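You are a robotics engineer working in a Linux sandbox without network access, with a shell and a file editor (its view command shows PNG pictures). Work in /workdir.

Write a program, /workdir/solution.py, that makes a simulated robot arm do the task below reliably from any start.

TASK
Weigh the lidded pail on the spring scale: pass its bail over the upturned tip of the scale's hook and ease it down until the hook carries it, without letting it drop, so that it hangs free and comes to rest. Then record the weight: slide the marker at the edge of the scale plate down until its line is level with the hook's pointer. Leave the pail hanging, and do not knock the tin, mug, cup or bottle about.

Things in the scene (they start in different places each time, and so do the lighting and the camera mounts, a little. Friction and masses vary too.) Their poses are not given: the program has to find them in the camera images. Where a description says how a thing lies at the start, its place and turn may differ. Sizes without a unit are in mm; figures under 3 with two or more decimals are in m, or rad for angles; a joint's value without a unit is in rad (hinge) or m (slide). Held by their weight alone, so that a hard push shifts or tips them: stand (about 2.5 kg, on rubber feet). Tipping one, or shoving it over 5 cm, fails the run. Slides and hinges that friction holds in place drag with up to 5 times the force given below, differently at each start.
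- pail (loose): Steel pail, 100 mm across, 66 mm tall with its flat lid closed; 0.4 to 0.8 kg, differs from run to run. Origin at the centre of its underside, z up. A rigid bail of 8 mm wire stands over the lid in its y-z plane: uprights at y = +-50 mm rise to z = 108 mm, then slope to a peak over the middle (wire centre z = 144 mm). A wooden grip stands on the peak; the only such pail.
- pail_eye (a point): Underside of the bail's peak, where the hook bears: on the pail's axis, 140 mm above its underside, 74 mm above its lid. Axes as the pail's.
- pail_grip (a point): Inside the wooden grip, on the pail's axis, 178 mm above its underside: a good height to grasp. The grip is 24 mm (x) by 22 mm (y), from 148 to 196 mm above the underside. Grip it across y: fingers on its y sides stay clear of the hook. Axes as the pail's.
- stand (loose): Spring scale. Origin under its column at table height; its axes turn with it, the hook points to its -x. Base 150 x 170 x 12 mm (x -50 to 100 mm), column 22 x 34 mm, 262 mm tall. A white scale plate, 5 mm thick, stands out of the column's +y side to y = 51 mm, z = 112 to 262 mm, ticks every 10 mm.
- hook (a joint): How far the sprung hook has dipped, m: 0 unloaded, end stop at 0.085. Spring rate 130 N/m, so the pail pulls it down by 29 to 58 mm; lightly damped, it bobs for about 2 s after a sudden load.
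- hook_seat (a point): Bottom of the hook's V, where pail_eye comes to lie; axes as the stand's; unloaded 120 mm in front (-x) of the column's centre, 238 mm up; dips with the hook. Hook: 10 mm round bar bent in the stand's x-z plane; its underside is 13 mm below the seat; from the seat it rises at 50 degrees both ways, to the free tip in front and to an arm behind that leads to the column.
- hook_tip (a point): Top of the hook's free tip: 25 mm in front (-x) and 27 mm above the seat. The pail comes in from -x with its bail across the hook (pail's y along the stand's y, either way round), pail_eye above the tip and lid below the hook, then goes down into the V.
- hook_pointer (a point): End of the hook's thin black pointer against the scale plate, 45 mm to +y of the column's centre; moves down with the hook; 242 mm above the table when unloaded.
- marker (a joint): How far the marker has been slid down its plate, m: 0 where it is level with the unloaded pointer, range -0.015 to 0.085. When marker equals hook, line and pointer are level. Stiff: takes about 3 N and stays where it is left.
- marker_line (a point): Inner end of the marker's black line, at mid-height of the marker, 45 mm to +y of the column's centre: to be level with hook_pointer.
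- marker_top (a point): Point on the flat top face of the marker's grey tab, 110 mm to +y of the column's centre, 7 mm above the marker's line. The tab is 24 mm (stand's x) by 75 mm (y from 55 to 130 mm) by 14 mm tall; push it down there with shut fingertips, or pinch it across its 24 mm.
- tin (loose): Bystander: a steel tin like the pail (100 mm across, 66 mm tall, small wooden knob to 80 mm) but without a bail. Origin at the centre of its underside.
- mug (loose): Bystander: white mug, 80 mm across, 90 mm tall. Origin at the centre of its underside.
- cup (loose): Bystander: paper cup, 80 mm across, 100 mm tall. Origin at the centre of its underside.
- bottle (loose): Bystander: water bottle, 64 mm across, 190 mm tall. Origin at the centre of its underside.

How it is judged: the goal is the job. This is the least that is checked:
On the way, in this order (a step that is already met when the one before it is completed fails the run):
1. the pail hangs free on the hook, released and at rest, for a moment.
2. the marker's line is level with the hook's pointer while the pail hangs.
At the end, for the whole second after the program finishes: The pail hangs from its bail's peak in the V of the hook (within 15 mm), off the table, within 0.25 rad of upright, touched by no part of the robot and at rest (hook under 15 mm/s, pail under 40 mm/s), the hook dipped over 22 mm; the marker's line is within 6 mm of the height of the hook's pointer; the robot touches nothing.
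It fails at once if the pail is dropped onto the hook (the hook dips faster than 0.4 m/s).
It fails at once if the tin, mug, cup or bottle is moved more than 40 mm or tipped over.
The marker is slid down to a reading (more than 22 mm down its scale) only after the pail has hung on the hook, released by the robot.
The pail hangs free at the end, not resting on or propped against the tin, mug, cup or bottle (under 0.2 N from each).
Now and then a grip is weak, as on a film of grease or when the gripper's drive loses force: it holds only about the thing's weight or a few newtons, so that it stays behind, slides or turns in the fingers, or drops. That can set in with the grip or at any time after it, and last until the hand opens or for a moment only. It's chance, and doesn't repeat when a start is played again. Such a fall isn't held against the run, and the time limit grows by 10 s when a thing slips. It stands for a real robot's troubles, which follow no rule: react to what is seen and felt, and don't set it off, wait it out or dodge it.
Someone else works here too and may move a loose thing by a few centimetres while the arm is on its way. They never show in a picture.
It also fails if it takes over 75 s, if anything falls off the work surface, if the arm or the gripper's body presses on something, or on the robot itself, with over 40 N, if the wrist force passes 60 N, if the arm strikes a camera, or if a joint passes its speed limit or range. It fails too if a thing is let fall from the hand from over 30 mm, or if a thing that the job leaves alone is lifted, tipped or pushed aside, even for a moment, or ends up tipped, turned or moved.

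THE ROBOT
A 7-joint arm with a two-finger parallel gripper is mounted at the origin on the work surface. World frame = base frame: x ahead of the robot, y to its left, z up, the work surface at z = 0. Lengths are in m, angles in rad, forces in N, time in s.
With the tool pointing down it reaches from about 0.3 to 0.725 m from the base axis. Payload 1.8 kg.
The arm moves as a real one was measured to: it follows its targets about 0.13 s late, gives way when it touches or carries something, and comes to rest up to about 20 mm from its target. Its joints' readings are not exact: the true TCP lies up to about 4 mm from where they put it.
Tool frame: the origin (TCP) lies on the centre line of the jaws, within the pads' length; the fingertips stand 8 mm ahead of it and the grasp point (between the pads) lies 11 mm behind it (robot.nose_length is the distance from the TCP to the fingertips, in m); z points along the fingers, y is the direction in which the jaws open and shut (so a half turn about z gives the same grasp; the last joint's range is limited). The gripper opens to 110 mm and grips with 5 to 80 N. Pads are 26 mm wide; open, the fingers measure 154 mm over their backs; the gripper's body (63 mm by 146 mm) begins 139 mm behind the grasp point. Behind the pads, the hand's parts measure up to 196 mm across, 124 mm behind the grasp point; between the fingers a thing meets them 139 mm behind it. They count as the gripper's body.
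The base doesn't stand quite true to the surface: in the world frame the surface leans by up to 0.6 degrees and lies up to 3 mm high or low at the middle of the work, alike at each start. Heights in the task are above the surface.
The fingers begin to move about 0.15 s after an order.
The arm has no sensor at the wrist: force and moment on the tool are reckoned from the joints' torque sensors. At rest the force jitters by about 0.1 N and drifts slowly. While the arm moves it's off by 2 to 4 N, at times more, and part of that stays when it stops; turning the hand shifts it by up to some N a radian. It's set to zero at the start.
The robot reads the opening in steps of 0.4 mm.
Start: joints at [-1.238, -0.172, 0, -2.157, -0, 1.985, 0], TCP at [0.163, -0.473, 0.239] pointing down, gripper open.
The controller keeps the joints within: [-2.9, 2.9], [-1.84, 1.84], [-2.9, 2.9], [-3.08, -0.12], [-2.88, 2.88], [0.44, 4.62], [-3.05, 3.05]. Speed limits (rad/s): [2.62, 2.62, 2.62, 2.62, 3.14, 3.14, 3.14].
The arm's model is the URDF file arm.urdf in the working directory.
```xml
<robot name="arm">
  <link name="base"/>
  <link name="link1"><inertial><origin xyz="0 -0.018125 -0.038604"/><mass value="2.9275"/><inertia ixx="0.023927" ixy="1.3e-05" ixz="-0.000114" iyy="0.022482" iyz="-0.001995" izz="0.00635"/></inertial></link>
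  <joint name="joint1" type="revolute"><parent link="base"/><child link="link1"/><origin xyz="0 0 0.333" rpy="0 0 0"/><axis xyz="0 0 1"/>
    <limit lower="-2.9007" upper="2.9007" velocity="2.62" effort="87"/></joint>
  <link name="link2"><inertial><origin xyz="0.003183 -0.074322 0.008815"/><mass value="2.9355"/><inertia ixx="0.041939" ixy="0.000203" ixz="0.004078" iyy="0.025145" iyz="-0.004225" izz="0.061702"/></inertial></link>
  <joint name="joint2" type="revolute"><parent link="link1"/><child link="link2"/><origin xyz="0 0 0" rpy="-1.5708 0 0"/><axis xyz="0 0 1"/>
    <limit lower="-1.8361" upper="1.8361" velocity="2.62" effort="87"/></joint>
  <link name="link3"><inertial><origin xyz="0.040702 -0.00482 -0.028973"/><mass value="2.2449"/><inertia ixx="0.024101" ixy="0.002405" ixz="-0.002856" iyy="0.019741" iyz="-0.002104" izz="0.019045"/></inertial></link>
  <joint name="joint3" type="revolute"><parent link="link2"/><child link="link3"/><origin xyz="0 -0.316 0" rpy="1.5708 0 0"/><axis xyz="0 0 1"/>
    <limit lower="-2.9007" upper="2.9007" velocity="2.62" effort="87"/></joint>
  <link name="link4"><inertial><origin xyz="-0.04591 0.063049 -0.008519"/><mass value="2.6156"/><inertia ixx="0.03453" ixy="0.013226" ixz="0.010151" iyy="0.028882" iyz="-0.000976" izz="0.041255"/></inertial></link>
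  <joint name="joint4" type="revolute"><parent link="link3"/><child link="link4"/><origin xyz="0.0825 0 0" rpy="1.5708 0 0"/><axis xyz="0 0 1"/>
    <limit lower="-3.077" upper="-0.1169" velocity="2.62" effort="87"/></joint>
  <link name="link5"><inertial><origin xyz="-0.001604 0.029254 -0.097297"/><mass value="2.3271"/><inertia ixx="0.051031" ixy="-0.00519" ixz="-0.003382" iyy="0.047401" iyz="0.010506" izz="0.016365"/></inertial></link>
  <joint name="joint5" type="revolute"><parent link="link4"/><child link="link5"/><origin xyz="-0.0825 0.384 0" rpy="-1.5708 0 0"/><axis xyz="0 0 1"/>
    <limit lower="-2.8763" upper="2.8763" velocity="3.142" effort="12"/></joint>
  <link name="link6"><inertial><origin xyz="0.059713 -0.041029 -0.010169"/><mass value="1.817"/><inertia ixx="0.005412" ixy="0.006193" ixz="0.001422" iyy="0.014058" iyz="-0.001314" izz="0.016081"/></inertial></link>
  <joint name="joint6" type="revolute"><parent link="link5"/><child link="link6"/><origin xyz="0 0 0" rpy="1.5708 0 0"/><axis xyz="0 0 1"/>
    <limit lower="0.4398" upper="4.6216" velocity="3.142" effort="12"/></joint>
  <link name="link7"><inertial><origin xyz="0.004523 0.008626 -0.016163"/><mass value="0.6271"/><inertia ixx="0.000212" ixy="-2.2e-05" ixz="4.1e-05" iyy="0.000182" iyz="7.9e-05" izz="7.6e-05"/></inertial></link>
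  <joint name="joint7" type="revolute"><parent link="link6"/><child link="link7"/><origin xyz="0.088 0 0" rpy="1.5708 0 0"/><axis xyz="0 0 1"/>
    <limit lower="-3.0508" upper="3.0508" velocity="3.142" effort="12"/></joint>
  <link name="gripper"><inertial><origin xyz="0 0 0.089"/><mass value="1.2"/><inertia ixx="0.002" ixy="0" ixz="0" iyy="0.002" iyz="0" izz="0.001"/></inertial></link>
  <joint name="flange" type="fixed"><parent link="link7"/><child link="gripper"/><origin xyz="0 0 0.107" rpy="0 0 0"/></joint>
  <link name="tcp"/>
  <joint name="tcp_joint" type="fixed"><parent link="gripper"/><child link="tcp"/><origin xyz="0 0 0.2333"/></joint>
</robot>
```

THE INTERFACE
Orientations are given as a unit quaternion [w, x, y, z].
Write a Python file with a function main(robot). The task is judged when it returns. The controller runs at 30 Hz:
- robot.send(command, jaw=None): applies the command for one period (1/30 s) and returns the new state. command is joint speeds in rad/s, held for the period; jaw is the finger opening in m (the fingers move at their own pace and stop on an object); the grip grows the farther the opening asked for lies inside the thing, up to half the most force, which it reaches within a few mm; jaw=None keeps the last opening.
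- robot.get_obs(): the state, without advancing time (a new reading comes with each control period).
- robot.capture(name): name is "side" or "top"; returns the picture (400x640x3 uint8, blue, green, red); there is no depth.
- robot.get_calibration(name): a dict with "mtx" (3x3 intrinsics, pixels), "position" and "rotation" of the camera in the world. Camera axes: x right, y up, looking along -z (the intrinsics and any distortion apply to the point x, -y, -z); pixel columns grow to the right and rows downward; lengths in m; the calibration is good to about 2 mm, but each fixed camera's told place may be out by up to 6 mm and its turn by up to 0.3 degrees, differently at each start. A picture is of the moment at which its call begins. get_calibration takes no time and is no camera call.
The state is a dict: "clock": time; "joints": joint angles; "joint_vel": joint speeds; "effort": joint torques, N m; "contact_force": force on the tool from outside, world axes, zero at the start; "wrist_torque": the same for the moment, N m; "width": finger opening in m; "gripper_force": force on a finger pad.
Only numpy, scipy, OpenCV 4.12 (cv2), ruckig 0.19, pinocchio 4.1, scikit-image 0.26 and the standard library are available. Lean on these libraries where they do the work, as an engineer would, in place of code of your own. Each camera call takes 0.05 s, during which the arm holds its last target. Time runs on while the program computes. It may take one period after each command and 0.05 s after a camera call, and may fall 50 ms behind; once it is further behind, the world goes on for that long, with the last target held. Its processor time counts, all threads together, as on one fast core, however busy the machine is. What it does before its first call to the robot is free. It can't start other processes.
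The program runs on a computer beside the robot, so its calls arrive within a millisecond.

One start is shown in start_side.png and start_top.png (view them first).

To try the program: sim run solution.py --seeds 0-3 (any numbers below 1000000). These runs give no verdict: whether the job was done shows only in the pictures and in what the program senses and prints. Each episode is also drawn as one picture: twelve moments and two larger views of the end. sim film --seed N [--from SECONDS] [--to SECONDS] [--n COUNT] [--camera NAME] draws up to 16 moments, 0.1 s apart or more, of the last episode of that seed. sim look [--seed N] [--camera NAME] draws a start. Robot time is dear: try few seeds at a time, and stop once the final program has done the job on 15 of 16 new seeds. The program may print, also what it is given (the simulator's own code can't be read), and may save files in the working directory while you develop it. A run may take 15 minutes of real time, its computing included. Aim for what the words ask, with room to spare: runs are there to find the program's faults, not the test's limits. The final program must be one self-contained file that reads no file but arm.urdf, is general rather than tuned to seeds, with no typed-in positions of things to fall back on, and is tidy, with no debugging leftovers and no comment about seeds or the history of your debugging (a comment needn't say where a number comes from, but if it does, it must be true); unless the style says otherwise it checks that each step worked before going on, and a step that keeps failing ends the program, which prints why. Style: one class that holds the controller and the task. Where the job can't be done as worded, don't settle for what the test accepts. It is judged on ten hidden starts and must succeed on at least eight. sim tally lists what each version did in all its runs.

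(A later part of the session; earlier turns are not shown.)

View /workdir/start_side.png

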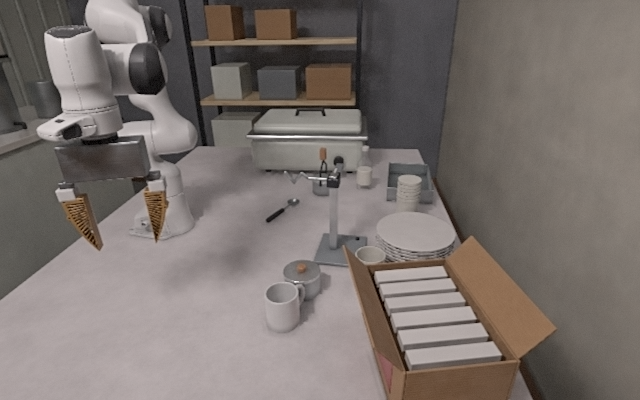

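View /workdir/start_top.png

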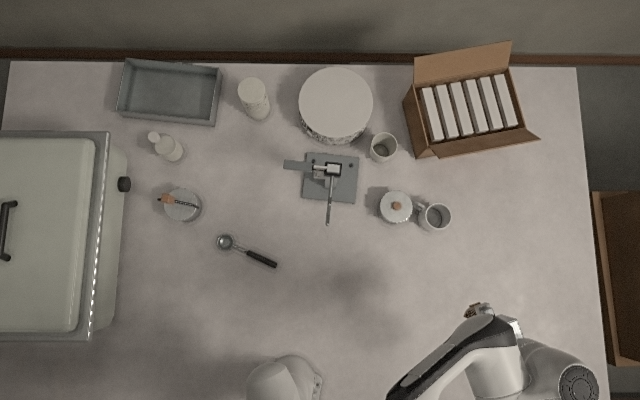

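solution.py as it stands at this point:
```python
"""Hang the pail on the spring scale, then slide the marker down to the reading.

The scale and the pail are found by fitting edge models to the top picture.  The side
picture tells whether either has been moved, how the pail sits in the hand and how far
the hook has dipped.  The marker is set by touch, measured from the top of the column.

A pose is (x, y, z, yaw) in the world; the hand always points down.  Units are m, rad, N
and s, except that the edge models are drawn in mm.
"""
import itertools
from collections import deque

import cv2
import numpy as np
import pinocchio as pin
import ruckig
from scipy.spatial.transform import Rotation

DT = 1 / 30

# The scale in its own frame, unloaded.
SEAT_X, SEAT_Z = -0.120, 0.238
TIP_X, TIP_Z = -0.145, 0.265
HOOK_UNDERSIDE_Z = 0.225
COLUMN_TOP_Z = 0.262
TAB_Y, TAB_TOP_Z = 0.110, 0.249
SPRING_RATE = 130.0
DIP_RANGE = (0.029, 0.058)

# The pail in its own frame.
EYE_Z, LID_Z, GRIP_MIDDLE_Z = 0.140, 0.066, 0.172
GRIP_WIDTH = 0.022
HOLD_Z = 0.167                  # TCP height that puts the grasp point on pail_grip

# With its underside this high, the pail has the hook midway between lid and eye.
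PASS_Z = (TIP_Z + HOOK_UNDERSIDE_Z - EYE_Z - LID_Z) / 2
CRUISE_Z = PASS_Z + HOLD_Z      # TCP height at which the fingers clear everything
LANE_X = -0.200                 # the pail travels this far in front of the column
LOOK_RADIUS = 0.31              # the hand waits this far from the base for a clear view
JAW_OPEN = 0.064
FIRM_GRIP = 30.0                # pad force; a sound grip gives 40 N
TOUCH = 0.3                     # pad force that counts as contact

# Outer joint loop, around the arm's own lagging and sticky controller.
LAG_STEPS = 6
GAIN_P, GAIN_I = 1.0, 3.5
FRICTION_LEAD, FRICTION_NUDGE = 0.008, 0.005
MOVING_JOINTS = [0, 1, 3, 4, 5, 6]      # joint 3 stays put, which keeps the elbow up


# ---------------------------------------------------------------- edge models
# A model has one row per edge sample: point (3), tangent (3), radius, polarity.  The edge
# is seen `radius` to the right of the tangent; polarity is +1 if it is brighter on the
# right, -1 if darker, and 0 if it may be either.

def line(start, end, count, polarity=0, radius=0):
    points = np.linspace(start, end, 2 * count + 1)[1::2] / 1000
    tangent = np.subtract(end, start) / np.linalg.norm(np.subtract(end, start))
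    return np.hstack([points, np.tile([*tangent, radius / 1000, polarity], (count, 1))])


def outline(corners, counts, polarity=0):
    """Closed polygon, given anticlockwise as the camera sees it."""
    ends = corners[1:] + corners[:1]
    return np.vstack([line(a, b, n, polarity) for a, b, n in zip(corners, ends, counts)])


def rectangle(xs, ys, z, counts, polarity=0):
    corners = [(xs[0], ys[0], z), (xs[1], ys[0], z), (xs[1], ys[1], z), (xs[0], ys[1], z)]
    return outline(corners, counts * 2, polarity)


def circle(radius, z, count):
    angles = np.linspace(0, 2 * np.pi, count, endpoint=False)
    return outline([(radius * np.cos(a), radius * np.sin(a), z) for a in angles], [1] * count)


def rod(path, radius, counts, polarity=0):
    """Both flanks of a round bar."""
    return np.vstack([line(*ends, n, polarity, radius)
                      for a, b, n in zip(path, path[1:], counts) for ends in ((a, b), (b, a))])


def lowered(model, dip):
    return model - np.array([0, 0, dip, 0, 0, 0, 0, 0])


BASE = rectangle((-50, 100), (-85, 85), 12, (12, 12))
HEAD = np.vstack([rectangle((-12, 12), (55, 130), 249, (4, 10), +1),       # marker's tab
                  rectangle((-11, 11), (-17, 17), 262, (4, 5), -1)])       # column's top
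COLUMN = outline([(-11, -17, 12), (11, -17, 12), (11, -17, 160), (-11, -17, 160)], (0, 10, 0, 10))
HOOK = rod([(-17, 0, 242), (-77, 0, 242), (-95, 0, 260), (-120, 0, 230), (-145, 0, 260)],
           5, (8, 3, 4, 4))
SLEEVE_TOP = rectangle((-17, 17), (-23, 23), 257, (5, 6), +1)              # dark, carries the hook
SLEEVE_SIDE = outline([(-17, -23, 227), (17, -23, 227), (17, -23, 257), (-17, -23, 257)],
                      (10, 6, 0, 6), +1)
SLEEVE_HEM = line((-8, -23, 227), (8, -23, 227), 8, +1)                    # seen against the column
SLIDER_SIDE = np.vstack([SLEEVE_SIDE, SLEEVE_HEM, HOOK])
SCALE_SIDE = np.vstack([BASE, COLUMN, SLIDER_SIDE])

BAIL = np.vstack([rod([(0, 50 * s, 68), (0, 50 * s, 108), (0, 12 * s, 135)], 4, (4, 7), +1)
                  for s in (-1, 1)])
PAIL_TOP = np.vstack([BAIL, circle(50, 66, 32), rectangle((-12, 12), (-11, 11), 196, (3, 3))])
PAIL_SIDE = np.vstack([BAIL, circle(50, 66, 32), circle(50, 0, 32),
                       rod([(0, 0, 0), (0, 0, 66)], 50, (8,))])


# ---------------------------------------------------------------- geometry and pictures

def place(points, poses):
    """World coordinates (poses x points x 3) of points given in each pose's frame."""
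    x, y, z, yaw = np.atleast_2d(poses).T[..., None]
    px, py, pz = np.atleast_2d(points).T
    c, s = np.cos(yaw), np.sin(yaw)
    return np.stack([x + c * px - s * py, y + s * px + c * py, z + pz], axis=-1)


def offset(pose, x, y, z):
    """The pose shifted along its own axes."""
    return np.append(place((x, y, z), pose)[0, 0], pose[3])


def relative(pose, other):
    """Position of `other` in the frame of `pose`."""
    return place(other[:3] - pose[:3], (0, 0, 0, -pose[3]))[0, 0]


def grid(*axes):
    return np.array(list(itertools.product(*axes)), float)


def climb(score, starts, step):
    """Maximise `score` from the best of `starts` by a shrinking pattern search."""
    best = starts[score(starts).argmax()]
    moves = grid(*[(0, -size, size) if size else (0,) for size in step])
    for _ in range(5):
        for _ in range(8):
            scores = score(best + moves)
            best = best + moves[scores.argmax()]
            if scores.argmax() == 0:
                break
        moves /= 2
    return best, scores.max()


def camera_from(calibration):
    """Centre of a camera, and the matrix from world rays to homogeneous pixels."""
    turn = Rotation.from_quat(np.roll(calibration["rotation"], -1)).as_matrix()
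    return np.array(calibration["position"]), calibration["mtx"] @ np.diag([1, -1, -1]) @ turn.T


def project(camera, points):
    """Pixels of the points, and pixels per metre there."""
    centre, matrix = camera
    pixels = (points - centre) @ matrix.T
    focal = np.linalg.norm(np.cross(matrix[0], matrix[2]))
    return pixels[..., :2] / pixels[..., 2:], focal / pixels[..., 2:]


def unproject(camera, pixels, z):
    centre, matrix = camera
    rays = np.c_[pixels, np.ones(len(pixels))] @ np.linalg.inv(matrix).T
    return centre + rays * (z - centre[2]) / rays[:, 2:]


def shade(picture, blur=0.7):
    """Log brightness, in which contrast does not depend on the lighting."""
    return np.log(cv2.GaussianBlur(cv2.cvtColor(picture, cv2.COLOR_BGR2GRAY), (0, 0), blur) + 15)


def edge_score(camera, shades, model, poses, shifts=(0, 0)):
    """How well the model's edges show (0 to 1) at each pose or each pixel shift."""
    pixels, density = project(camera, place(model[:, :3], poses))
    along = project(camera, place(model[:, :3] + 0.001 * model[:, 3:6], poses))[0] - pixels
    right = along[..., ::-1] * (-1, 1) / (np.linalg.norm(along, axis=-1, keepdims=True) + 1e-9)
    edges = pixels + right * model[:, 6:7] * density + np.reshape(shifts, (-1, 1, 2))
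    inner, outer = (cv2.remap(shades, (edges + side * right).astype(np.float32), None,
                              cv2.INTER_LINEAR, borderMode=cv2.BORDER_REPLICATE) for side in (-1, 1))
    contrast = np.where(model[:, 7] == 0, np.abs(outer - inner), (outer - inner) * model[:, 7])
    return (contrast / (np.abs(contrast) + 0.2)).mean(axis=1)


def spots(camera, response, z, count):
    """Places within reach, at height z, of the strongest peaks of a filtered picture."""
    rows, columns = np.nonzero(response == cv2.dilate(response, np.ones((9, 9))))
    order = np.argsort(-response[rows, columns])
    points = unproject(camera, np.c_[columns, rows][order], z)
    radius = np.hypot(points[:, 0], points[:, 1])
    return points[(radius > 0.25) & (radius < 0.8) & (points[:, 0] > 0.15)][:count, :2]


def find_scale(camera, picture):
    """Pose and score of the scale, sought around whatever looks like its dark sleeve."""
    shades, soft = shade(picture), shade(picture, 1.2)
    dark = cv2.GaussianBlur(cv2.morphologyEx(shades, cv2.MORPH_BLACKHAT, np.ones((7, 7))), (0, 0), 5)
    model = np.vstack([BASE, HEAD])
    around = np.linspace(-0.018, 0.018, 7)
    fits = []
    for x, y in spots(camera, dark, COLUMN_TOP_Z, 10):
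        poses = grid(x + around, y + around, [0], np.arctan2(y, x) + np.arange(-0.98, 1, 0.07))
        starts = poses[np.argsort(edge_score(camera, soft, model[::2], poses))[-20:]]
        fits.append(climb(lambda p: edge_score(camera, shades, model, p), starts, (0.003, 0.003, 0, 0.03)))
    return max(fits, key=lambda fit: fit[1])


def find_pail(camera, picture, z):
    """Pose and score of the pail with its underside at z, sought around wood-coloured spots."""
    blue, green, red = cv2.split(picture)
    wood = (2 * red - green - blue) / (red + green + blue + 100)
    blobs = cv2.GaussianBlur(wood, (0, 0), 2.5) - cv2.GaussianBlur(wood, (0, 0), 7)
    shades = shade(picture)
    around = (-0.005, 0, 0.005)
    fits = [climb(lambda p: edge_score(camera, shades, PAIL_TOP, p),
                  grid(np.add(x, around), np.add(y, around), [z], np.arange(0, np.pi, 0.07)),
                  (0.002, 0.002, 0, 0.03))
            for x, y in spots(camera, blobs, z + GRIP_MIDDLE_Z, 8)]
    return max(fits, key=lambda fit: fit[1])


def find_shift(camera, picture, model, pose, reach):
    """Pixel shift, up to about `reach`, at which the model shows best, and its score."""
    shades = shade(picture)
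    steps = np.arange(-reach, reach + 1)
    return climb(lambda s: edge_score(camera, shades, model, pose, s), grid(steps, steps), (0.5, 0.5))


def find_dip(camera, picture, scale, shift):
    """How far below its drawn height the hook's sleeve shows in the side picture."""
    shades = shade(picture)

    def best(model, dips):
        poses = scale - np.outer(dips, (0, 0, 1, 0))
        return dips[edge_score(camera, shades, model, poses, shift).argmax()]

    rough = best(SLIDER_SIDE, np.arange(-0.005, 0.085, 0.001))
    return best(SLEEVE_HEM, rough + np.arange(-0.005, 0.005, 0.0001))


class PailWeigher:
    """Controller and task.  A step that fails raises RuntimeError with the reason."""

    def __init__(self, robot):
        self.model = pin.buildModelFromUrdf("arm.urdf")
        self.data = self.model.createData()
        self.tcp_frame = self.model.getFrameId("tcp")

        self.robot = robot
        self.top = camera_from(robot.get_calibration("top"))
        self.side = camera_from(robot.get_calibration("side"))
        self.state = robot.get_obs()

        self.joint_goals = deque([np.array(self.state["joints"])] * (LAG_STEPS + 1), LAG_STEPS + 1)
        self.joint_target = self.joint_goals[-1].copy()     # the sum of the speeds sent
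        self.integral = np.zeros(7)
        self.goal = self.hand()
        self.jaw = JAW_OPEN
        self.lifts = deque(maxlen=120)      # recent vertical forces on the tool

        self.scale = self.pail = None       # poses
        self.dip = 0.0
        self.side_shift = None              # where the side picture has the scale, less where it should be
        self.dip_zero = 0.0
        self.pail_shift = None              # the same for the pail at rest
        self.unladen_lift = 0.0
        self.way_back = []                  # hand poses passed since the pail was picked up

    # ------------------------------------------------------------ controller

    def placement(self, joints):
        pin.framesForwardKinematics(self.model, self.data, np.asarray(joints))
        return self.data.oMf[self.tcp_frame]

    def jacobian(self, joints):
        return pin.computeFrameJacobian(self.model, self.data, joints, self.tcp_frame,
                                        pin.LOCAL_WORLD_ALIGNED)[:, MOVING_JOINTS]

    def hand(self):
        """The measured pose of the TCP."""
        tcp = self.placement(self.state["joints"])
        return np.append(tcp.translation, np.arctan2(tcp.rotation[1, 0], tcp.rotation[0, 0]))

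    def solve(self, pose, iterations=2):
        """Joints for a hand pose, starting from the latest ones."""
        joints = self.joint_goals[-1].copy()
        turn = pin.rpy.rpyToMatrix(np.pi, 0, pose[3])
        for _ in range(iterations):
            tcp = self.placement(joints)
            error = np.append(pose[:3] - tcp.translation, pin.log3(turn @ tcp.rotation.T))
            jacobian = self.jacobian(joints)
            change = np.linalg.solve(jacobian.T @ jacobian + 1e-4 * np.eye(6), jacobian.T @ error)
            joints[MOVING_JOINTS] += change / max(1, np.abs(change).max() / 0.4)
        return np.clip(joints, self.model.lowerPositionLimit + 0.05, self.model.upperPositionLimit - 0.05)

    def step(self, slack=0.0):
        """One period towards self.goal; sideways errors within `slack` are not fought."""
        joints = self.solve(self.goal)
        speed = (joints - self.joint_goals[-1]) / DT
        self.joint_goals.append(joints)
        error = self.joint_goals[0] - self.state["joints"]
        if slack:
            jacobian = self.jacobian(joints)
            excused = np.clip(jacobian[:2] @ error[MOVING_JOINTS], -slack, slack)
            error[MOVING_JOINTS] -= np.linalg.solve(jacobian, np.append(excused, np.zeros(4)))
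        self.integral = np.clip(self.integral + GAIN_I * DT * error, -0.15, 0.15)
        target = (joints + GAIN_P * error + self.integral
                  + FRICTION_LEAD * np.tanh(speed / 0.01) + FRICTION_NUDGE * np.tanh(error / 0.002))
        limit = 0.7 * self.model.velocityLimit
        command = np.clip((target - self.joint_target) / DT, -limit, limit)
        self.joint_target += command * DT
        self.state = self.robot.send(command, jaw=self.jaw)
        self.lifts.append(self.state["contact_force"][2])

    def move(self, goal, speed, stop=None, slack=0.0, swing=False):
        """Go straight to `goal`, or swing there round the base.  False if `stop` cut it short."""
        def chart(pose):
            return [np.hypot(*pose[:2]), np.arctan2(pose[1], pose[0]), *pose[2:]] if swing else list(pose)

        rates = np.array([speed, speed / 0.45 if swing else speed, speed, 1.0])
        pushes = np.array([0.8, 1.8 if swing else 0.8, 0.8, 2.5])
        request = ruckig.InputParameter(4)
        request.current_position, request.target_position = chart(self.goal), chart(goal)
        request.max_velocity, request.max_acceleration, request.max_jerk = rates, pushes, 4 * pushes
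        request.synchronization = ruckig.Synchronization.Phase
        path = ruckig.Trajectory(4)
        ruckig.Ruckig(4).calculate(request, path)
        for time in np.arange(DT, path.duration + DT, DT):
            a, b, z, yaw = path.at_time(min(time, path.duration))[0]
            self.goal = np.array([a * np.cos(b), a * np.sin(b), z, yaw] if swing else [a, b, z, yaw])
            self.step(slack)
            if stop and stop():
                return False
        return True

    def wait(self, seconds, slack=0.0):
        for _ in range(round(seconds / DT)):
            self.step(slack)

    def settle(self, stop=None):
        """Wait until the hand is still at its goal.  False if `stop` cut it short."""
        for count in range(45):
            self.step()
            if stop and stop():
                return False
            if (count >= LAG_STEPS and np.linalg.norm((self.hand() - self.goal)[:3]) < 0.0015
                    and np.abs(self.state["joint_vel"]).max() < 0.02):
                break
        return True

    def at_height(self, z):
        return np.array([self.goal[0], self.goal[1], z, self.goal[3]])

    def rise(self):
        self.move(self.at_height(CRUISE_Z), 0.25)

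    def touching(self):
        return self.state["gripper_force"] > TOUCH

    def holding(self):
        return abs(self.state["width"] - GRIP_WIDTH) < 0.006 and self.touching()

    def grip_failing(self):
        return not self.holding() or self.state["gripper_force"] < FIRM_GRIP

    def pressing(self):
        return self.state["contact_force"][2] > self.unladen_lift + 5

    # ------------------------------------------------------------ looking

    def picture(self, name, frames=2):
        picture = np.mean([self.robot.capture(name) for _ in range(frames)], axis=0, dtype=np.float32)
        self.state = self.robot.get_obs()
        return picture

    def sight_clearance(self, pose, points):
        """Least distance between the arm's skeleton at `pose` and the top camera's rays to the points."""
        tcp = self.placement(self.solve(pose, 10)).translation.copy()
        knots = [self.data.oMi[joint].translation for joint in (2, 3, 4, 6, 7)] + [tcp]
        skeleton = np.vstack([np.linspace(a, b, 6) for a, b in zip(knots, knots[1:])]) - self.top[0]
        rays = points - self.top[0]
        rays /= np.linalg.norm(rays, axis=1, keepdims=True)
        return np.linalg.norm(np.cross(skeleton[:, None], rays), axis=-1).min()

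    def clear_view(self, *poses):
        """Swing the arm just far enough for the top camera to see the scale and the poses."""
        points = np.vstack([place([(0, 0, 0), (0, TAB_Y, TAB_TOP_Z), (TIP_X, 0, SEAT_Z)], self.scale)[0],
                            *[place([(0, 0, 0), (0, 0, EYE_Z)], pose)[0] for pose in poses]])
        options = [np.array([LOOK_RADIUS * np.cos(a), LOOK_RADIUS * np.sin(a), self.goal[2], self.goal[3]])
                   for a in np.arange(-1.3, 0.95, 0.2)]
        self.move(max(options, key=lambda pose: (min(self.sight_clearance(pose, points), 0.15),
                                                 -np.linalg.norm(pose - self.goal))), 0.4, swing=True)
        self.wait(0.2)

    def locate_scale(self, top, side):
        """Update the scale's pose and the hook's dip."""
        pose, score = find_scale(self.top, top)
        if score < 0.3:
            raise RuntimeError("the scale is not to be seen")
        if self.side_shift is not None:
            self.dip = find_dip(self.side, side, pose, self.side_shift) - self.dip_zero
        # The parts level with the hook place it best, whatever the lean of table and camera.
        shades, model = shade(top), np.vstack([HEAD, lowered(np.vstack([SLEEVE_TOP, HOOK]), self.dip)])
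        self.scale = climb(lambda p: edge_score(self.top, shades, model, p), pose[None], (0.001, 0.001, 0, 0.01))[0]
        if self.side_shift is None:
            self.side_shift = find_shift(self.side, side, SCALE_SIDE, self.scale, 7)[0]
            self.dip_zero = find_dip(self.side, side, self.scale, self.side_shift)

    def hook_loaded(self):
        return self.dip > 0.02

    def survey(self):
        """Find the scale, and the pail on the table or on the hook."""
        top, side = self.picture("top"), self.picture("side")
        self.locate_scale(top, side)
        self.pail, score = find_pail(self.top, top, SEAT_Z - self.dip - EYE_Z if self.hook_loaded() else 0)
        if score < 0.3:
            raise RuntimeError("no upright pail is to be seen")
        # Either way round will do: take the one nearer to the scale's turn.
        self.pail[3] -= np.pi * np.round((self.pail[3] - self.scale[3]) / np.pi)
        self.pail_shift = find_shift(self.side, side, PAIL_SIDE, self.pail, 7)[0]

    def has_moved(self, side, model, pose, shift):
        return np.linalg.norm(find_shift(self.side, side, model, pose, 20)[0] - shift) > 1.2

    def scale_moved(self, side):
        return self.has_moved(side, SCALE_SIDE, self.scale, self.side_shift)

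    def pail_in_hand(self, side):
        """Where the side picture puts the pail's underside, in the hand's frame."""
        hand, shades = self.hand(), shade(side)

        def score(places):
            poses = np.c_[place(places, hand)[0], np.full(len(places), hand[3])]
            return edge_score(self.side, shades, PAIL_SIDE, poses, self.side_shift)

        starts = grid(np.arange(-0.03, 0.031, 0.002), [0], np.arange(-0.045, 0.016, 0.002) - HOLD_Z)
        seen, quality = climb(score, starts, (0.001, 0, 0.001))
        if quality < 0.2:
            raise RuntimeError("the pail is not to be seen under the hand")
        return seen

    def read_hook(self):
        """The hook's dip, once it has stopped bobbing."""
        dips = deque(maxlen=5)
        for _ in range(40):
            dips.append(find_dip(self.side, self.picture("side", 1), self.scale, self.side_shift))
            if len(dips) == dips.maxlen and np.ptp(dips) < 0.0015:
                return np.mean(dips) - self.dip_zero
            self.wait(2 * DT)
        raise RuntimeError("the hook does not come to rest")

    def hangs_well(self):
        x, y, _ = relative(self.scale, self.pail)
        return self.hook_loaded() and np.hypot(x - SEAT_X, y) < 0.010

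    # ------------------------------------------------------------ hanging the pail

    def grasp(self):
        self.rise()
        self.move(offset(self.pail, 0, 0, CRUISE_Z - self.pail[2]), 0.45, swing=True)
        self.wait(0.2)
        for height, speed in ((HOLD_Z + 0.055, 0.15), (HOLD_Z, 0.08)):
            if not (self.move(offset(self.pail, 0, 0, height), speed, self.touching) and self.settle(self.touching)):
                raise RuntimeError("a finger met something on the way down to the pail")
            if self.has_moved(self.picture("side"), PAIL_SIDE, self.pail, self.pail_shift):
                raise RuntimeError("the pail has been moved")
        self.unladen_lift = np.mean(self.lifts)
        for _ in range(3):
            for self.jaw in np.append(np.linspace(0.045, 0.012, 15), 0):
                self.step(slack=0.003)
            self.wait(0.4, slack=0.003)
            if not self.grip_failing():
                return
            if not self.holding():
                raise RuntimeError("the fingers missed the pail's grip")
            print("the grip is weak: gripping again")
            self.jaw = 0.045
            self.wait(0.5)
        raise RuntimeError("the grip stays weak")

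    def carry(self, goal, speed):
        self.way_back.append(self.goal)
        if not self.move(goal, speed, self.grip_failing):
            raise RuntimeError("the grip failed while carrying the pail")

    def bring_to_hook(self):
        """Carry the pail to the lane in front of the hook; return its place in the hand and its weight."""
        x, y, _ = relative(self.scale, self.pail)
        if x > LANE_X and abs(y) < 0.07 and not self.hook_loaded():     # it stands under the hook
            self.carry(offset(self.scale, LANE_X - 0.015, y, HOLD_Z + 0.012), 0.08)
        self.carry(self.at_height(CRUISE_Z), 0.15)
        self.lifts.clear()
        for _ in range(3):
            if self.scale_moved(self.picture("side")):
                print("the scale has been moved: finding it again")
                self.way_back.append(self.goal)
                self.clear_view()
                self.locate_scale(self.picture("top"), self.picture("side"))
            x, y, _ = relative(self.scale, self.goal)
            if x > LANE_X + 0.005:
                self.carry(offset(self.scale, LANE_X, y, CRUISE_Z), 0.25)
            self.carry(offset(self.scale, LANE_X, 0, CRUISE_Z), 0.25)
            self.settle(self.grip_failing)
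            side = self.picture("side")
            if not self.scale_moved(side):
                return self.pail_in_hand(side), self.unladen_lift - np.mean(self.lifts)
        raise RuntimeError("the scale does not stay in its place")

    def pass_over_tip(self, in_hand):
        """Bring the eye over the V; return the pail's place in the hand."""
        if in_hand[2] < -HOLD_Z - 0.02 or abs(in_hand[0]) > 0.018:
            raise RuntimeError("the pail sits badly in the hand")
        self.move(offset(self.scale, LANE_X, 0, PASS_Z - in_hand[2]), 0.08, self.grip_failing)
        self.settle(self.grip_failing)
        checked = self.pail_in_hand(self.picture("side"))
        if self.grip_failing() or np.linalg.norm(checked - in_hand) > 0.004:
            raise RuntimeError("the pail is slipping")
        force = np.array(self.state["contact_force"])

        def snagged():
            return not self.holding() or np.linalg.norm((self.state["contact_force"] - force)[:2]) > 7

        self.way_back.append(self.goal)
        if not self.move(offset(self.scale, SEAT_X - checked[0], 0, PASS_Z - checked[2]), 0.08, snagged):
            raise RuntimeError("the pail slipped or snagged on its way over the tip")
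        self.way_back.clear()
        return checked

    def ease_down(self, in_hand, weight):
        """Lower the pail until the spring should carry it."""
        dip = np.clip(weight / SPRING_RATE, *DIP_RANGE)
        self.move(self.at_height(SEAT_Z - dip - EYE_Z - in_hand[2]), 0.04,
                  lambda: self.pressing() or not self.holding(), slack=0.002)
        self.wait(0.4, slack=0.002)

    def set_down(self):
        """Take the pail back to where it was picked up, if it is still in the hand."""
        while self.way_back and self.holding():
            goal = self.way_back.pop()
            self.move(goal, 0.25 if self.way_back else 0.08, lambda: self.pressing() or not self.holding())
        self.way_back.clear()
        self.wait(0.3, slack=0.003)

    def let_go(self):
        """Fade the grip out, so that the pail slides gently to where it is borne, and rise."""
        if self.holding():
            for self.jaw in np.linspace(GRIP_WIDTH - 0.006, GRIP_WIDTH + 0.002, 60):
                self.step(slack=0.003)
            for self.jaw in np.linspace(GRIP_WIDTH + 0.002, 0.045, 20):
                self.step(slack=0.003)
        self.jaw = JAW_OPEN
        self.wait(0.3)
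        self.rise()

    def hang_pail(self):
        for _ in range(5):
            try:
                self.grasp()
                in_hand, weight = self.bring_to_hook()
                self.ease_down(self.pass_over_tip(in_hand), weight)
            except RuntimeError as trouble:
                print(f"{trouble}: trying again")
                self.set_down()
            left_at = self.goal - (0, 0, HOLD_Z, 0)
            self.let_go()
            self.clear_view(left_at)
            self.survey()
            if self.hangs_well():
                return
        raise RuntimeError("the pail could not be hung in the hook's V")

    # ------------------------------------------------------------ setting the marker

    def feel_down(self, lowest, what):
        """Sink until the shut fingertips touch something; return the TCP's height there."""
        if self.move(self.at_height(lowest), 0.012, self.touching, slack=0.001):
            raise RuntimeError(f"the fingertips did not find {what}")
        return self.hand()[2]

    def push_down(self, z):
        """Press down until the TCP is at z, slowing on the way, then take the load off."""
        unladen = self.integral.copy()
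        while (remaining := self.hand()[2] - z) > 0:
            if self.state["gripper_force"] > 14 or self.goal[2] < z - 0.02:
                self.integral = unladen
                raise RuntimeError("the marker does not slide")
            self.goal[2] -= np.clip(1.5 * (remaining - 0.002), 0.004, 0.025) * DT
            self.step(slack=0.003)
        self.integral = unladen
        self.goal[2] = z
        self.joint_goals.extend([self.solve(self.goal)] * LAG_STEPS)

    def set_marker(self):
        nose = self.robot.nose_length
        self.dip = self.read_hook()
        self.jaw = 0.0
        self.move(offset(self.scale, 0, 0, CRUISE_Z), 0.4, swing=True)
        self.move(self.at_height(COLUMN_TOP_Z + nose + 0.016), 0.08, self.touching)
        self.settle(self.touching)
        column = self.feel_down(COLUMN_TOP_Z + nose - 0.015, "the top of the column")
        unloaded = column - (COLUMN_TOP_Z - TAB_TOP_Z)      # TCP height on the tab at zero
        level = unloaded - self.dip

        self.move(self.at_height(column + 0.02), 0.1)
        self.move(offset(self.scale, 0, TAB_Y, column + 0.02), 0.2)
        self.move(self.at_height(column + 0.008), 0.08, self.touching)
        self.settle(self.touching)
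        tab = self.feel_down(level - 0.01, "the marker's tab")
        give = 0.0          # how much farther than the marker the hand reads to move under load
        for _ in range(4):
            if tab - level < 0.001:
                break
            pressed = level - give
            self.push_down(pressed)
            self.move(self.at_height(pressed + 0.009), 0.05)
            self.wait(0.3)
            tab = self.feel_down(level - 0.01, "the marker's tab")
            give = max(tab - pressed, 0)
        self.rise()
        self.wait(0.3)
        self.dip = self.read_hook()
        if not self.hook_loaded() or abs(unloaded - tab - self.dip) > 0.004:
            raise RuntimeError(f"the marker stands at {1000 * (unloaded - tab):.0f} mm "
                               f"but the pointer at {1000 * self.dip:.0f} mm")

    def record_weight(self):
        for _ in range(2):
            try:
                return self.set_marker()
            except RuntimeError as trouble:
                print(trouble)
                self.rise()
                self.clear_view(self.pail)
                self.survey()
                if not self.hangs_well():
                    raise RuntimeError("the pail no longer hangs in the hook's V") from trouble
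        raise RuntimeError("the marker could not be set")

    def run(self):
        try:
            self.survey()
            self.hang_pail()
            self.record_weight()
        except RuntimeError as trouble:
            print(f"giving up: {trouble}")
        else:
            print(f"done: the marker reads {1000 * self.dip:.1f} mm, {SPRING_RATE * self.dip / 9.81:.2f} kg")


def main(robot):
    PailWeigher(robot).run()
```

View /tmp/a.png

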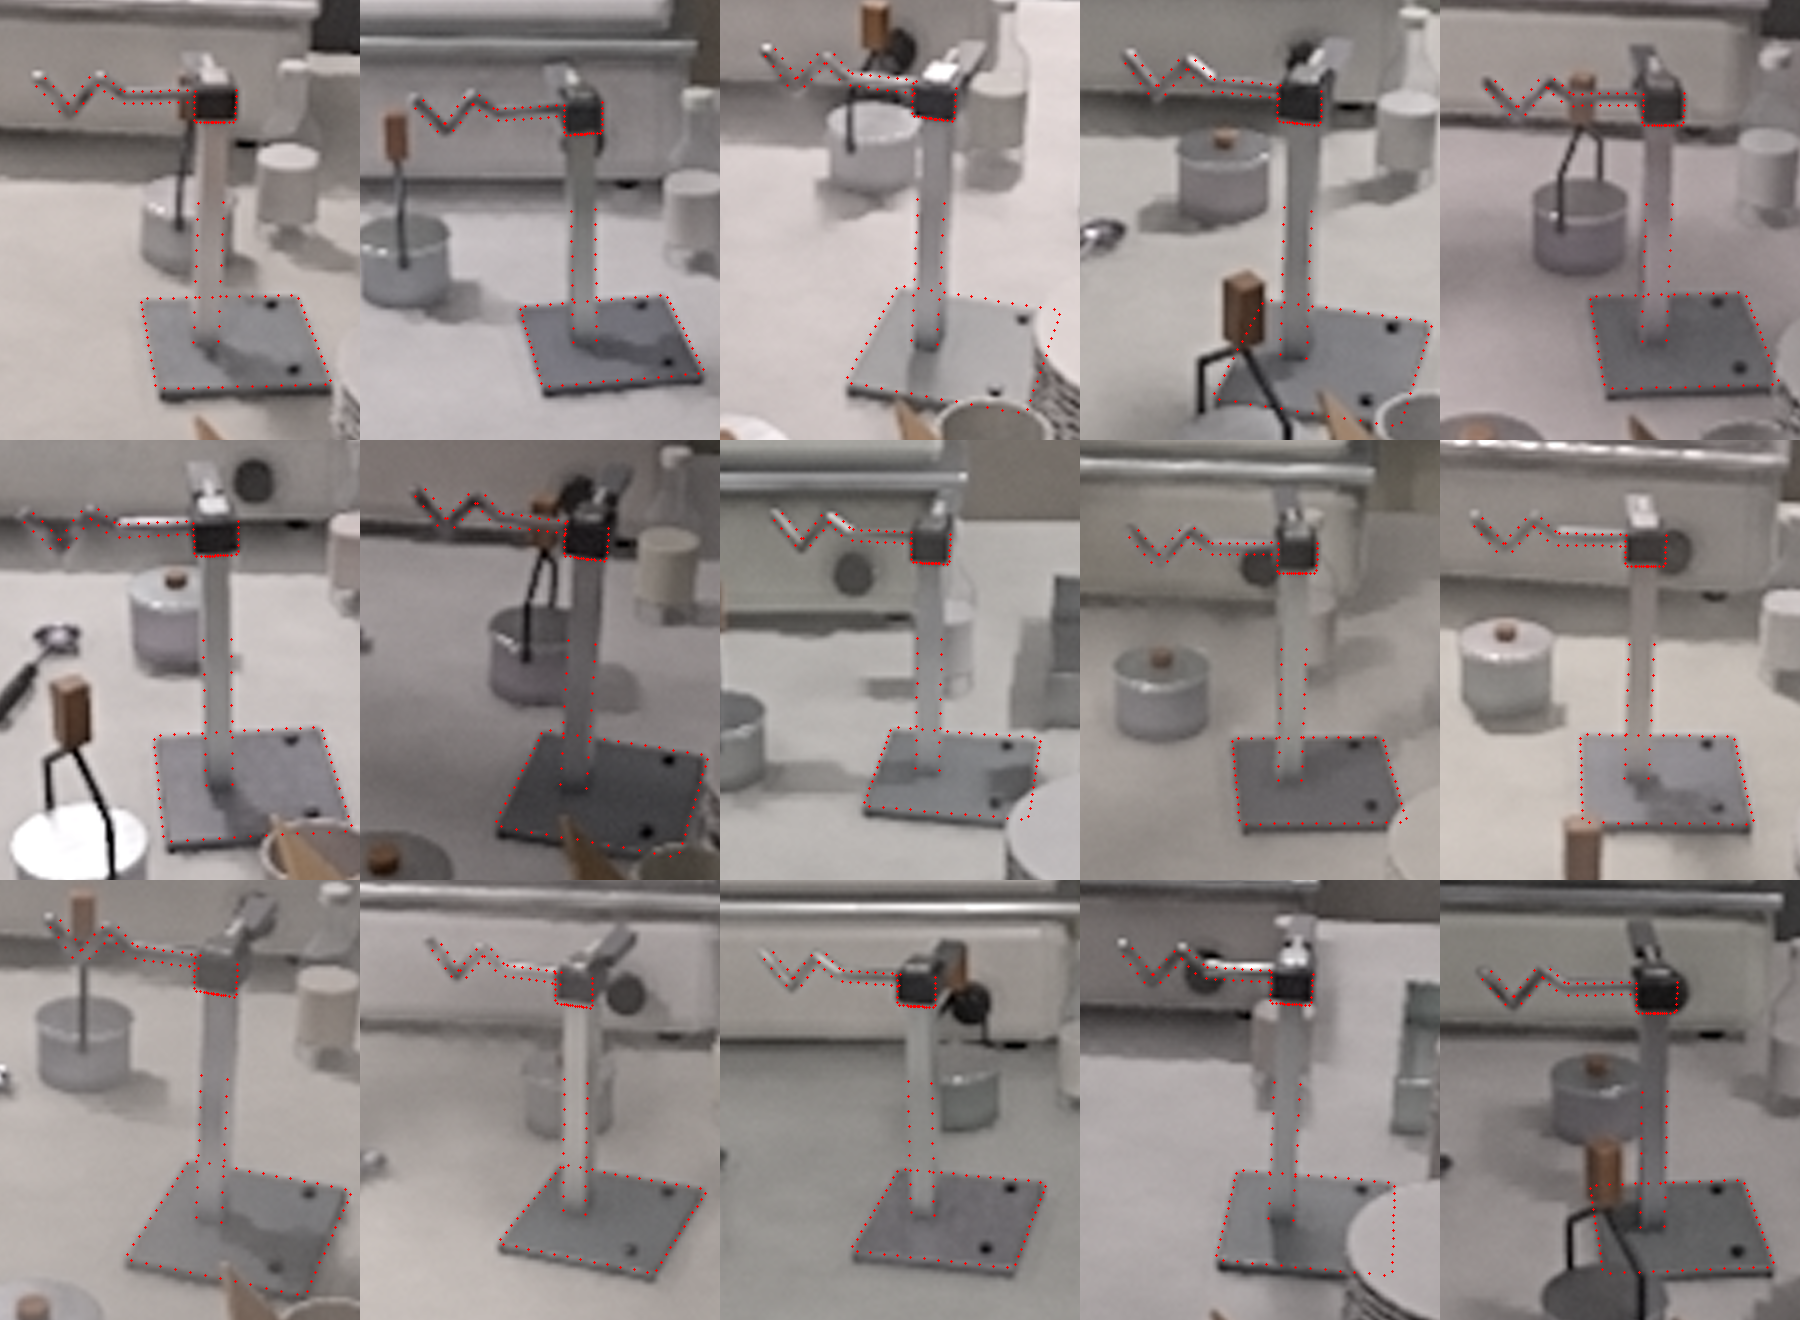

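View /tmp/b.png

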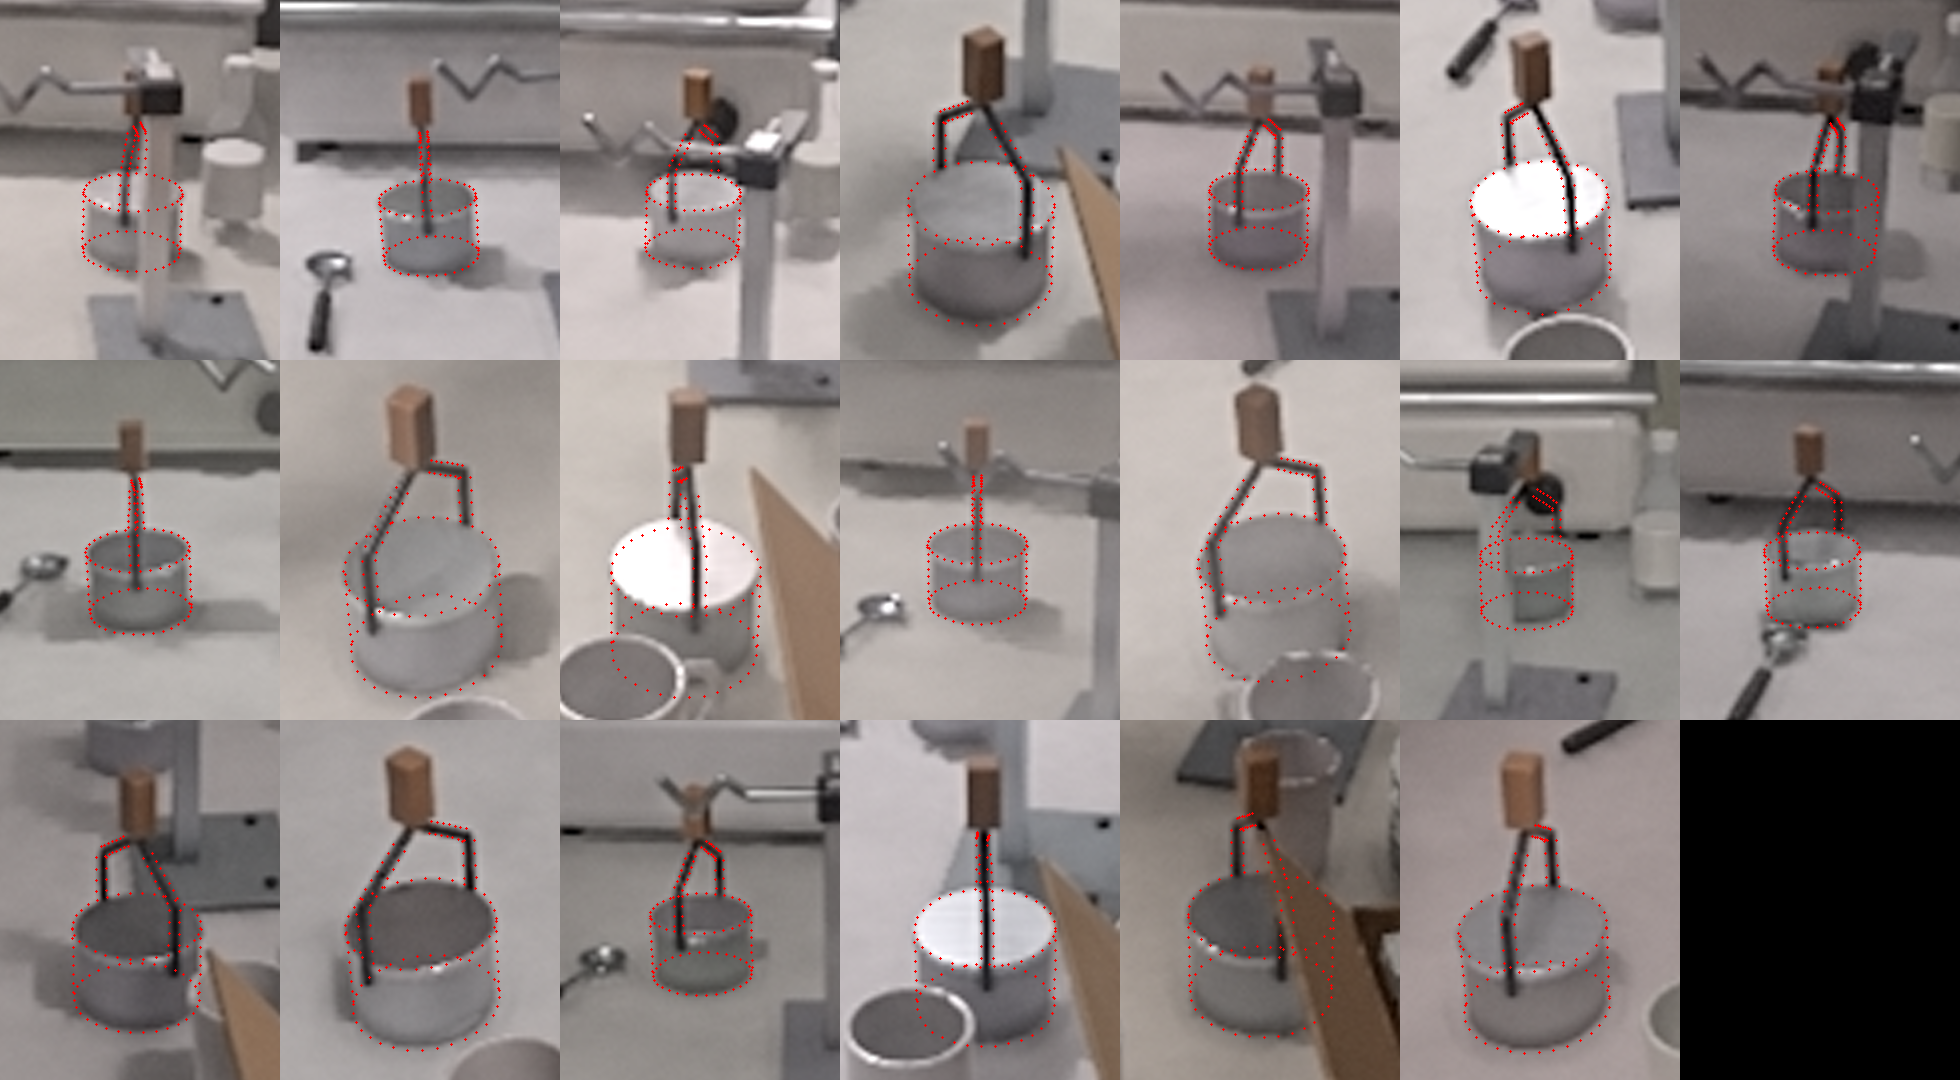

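```bash
cd /workdir; python3 - <<'E'
s=open('solution.py').read()
def rep(a,b):
    global s
    assert s.count(a)==1,a
    s=s.replace(a,b)
rep('''(-23, 23), 257, (5, 6), +1)''','''(-23, 23), 255, (5, 6), +1)''')
rep('''[(-17, -23, 227), (17, -23, 227), (17, -23, 257), (-17, -23, 257)]''','''[(-17, -23, 229), (17, -23, 229), (17, -23, 255), (-17, -23, 255)]''')
rep('''line((-8, -23, 227), (8, -23, 227)''','''line((-8, -23, 229), (8, -23, 229)''')
rep('''SCALE_SIDE = np.vstack([BASE, COLUMN, SLIDER_SIDE])''','''STAND_SIDE = np.vstack([BASE, COLUMN])''')
rep('''def edge_score(camera, shades, model, poses, shifts=(0, 0)):
    """How well the model's edges show (0 to 1) at each pose or each pixel shift."""''','''def edge_contrast(camera, shades, model, poses, shifts=(0, 0)):
    """Contrast (-1 to 1) across each of the model's edges, at each pose or each pixel shift."""''')
rep('''    contrast = np.where(model[:, 7] == 0, np.abs(outer - inner), (outer - inner) * model[:, 7])
    return (contrast / (np.abs(contrast) + 0.2)).mean(axis=1)
''','''    return (outer - inner) / (np.abs(outer - inner) + 0.2)


def edge_score(camera, shades, model, poses, shifts=(0, 0)):
    """How well the model's edges show, at each pose or each pixel shift."""
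    contrast = edge_contrast(camera, shades, model, poses, shifts)
    return np.where(model[:, 7] == 0, np.abs(contrast), contrast * model[:, 7]).mean(axis=1)
''')
rep('''def find_shift(camera, picture, model, pose, reach):
    """Pixel shift, up to about `reach`, at which the model shows best, and its score."""
    shades = shade(picture)
    steps = np.arange(-reach, reach + 1)
    return climb(lambda s: edge_score(camera, shades, model, pose, s), grid(steps, steps), (0.5, 0.5))
''','''def find_shift(camera, picture, model, pose, reach, near=(0, 0)):
    """The pixel shift, within about `reach` of `near`, at which the model shows best."""
    shades = shade(picture)
    steps = np.arange(-reach, reach + 1)
    return climb(lambda s: edge_score(camera, shades, model, pose, s), near + grid(steps, steps), (0.5, 0.5))[0]


def watch(camera, picture, model, pose, near):
    """A test of whether a later picture shows the thing elsewhere than this one does."""
    shift = find_shift(camera, picture, model, pose, 4, near)
    as_seen = np.c_[model[:, :7], edge_contrast(camera, shade(picture), model, pose, shift)[0]]
    return lambda later: np.linalg.norm(find_shift(camera, later, as_seen, pose, 20, shift) - shift) > 1
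''')
rep('''        self.pail_shift = None              # the same for the pail at rest
''','''        self.scale_moved = self.pail_moved = None       # tests on a side picture
''')
rep('''            self.side_shift = find_shift(self.side, side, SCALE_SIDE, self.scale, 7)[0]
            self.dip_zero = find_dip(self.side, side, self.scale, self.side_shift)
''','''            rough = find_shift(self.side, side, np.vstack([STAND_SIDE, SLIDER_SIDE]), self.scale, 8)
            self.side_shift = find_shift(self.side, side, SLIDER_SIDE, self.scale, 1, rough)
            self.dip_zero = find_dip(self.side, side, self.scale, self.side_shift)
        self.scale_moved = watch(self.side, side, STAND_SIDE, self.scale, self.side_shift)
''')
rep('''        self.pail_shift = find_shift(self.side, side, PAIL_SIDE, self.pail, 7)[0]

    def has_moved(self, side, model, pose, shift):
        return np.linalg.norm(find_shift(self.side, side, model, pose, 20)[0] - shift) > 1.2

    def scale_moved(self, side):
        return self.has_moved(side, SCALE_SIDE, self.scale, self.side_shift)
''','''        self.pail_moved = watch(self.side, side, PAIL_SIDE, self.pail, self.side_shift)
''')
rep('''self.has_moved(self.picture("side"), PAIL_SIDE, self.pail, self.pail_shift)''','''self.pail_moved(self.picture("side"))''')
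open('solution.py','w').write(s)
E
cat > trace.py <<'E'

# ---- development tracing
np.set_printoptions(precision=4,suppress=True,linewidth=200)
_stack=['']
def _wrap(name,show=None):
    f=getattr(PailWeigher,name)
    def g(self,*a,**k):
        self.robot.extra=lambda:(_stack[-1],self.goal.copy(),self.joint_goals[-1].copy(),self.joint_target.copy())
        _stack.append(name[:6])
        try: r=f(self,*a,**k)
        finally: _stack.pop()
        if show: print('  %.1f'%self.state['clock'],name,show(self,r,a))
        return r
    setattr(PailWeigher,name,g)
_wrap('survey',lambda s,r,a:f"scale {s.scale} pail {s.pail} rel {relative(s.scale,s.pail)*1e3} dip {s.dip*1e3:.1f}")
_wrap('grasp',lambda s,r,a:f"err {(s.hand()-s.goal)*1e3} w {s.state['width']*1e3:.1f}")
_wrap('bring_to_hook',lambda s,r,a:f"in hand {(r[0]+[0,0,HOLD_Z])*1e3} dip est {r[1]/130*1e3:.1f}")
_wrap('pass_over_tip',lambda s,r,a:f"{(r+[0,0,HOLD_Z])*1e3}")
_wrap('ease_down',lambda s,r,a:f"{relative(s.scale,s.hand())*1e3} F {s.state['contact_force'][2]-s.unladen_lift:.1f}")
_wrap('read_hook',lambda s,r,a:f"{r*1e3:.2f}")
_wrap('feel_down',lambda s,r,a:f"{a[1]} {r*1e3:.2f}")
for _n in('let_go','clear_view','set_down','push_down','set_marker','rise'):_wrap(_n)
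E
cat > go.sh <<'E'
#!/bin/bash
# usage: go.sh seeds [extra.py]
cat solution.py trace.py $2 rec.py > devrun.py; sim run devrun.py --seeds $1
E
chmod +x go.sh; time ./go.sh 4-5
```

```text
seed 4: ran (39.74 s, 0.38 s of it while the program computed)
  peaks (forces smoothed over 0.04 s; joint_speed as a share of its limit): {'wrist_N': 7.72, 'joint_speed': 0.52}
  printed:
    ID 0eb662
      0.2 survey scale [0.6042 0.0244 0.     0.1991] pail [ 0.5178  0.2078  0.     -0.2903] rel [-48.3554 196.8959   0.    ] dip 0.0
      8.1 grasp err [ 0.1096 -0.0792  0.3643 -0.1295] w 20.2
      12.7 bring_to_hook in hand [-2.      0.      2.6875] dip est 40.6
      14.7 pass_over_tip [-1.9375  0.      0.875 ]
      17.5 ease_down [-118.4188   -1.9529  226.0806] F 1.0
      23.0 survey scale [0.6008 0.0227 0.     0.1778] pail [0.4882 0.0005 0.0622 0.1438] rel [-114.7567   -1.9603   62.2   ] dip 35.8
      23.7 read_hook 35.30
      27.8 feel_down the top of the column 268.35
      32.4 feel_down the marker's tab 255.28
      36.6 feel_down the marker's tab 220.44
      38.4 read_hook 35.30
    done: the marker reads 35.3 mm, 0.47 kg
seed 5: ran (41.23 s, 0.5 s of it while the program computed)
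  peaks (forces smoothed over 0.04 s; joint_speed as a share of its limit): {'wrist_N': 7.99, 'joint_speed': 0.5}
  printed:
    ID 762766
      0.2 survey scale [ 0.5641 -0.0529  0.      0.1518] pail [ 0.4756 -0.2211  0.      0.6131] rel [-112.93   -152.8307    0.    ] dip 0.0
      8.1 grasp err [ 0.3792 -0.0119  0.4672  0.2756] w 20.2
      12.9 bring_to_hook in hand [-1.3125  0.     -3.8125] dip est 54.0
      15.0 pass_over_tip [-1.75    0.     -3.4375]
      18.1 ease_down [-119.6578   -1.4409  217.0174] F -0.6
      23.7 survey scale [ 0.5634 -0.0527  0.      0.152 ] pail [ 0.4475 -0.0709  0.0477  0.1531] rel [-117.3171   -0.4547   47.7   ] dip 50.3
      24.4 read_hook 50.00
      28.5 feel_down the top of the column 267.82
      32.8 feel_down the marker's tab 258.62
      38.0 feel_down the marker's tab 204.73
      39.9 read_hook 50.00
    done: the marker reads 50.0 mm, 0.66 kg
seed 4 drawn, picture: /workdir/pics/film_23_4.png
seed 5 drawn, picture: /workdir/pics/film_23_5.png
2 run

real	2m9.880s
user	0m0.058s
sys	0m0.065s
```

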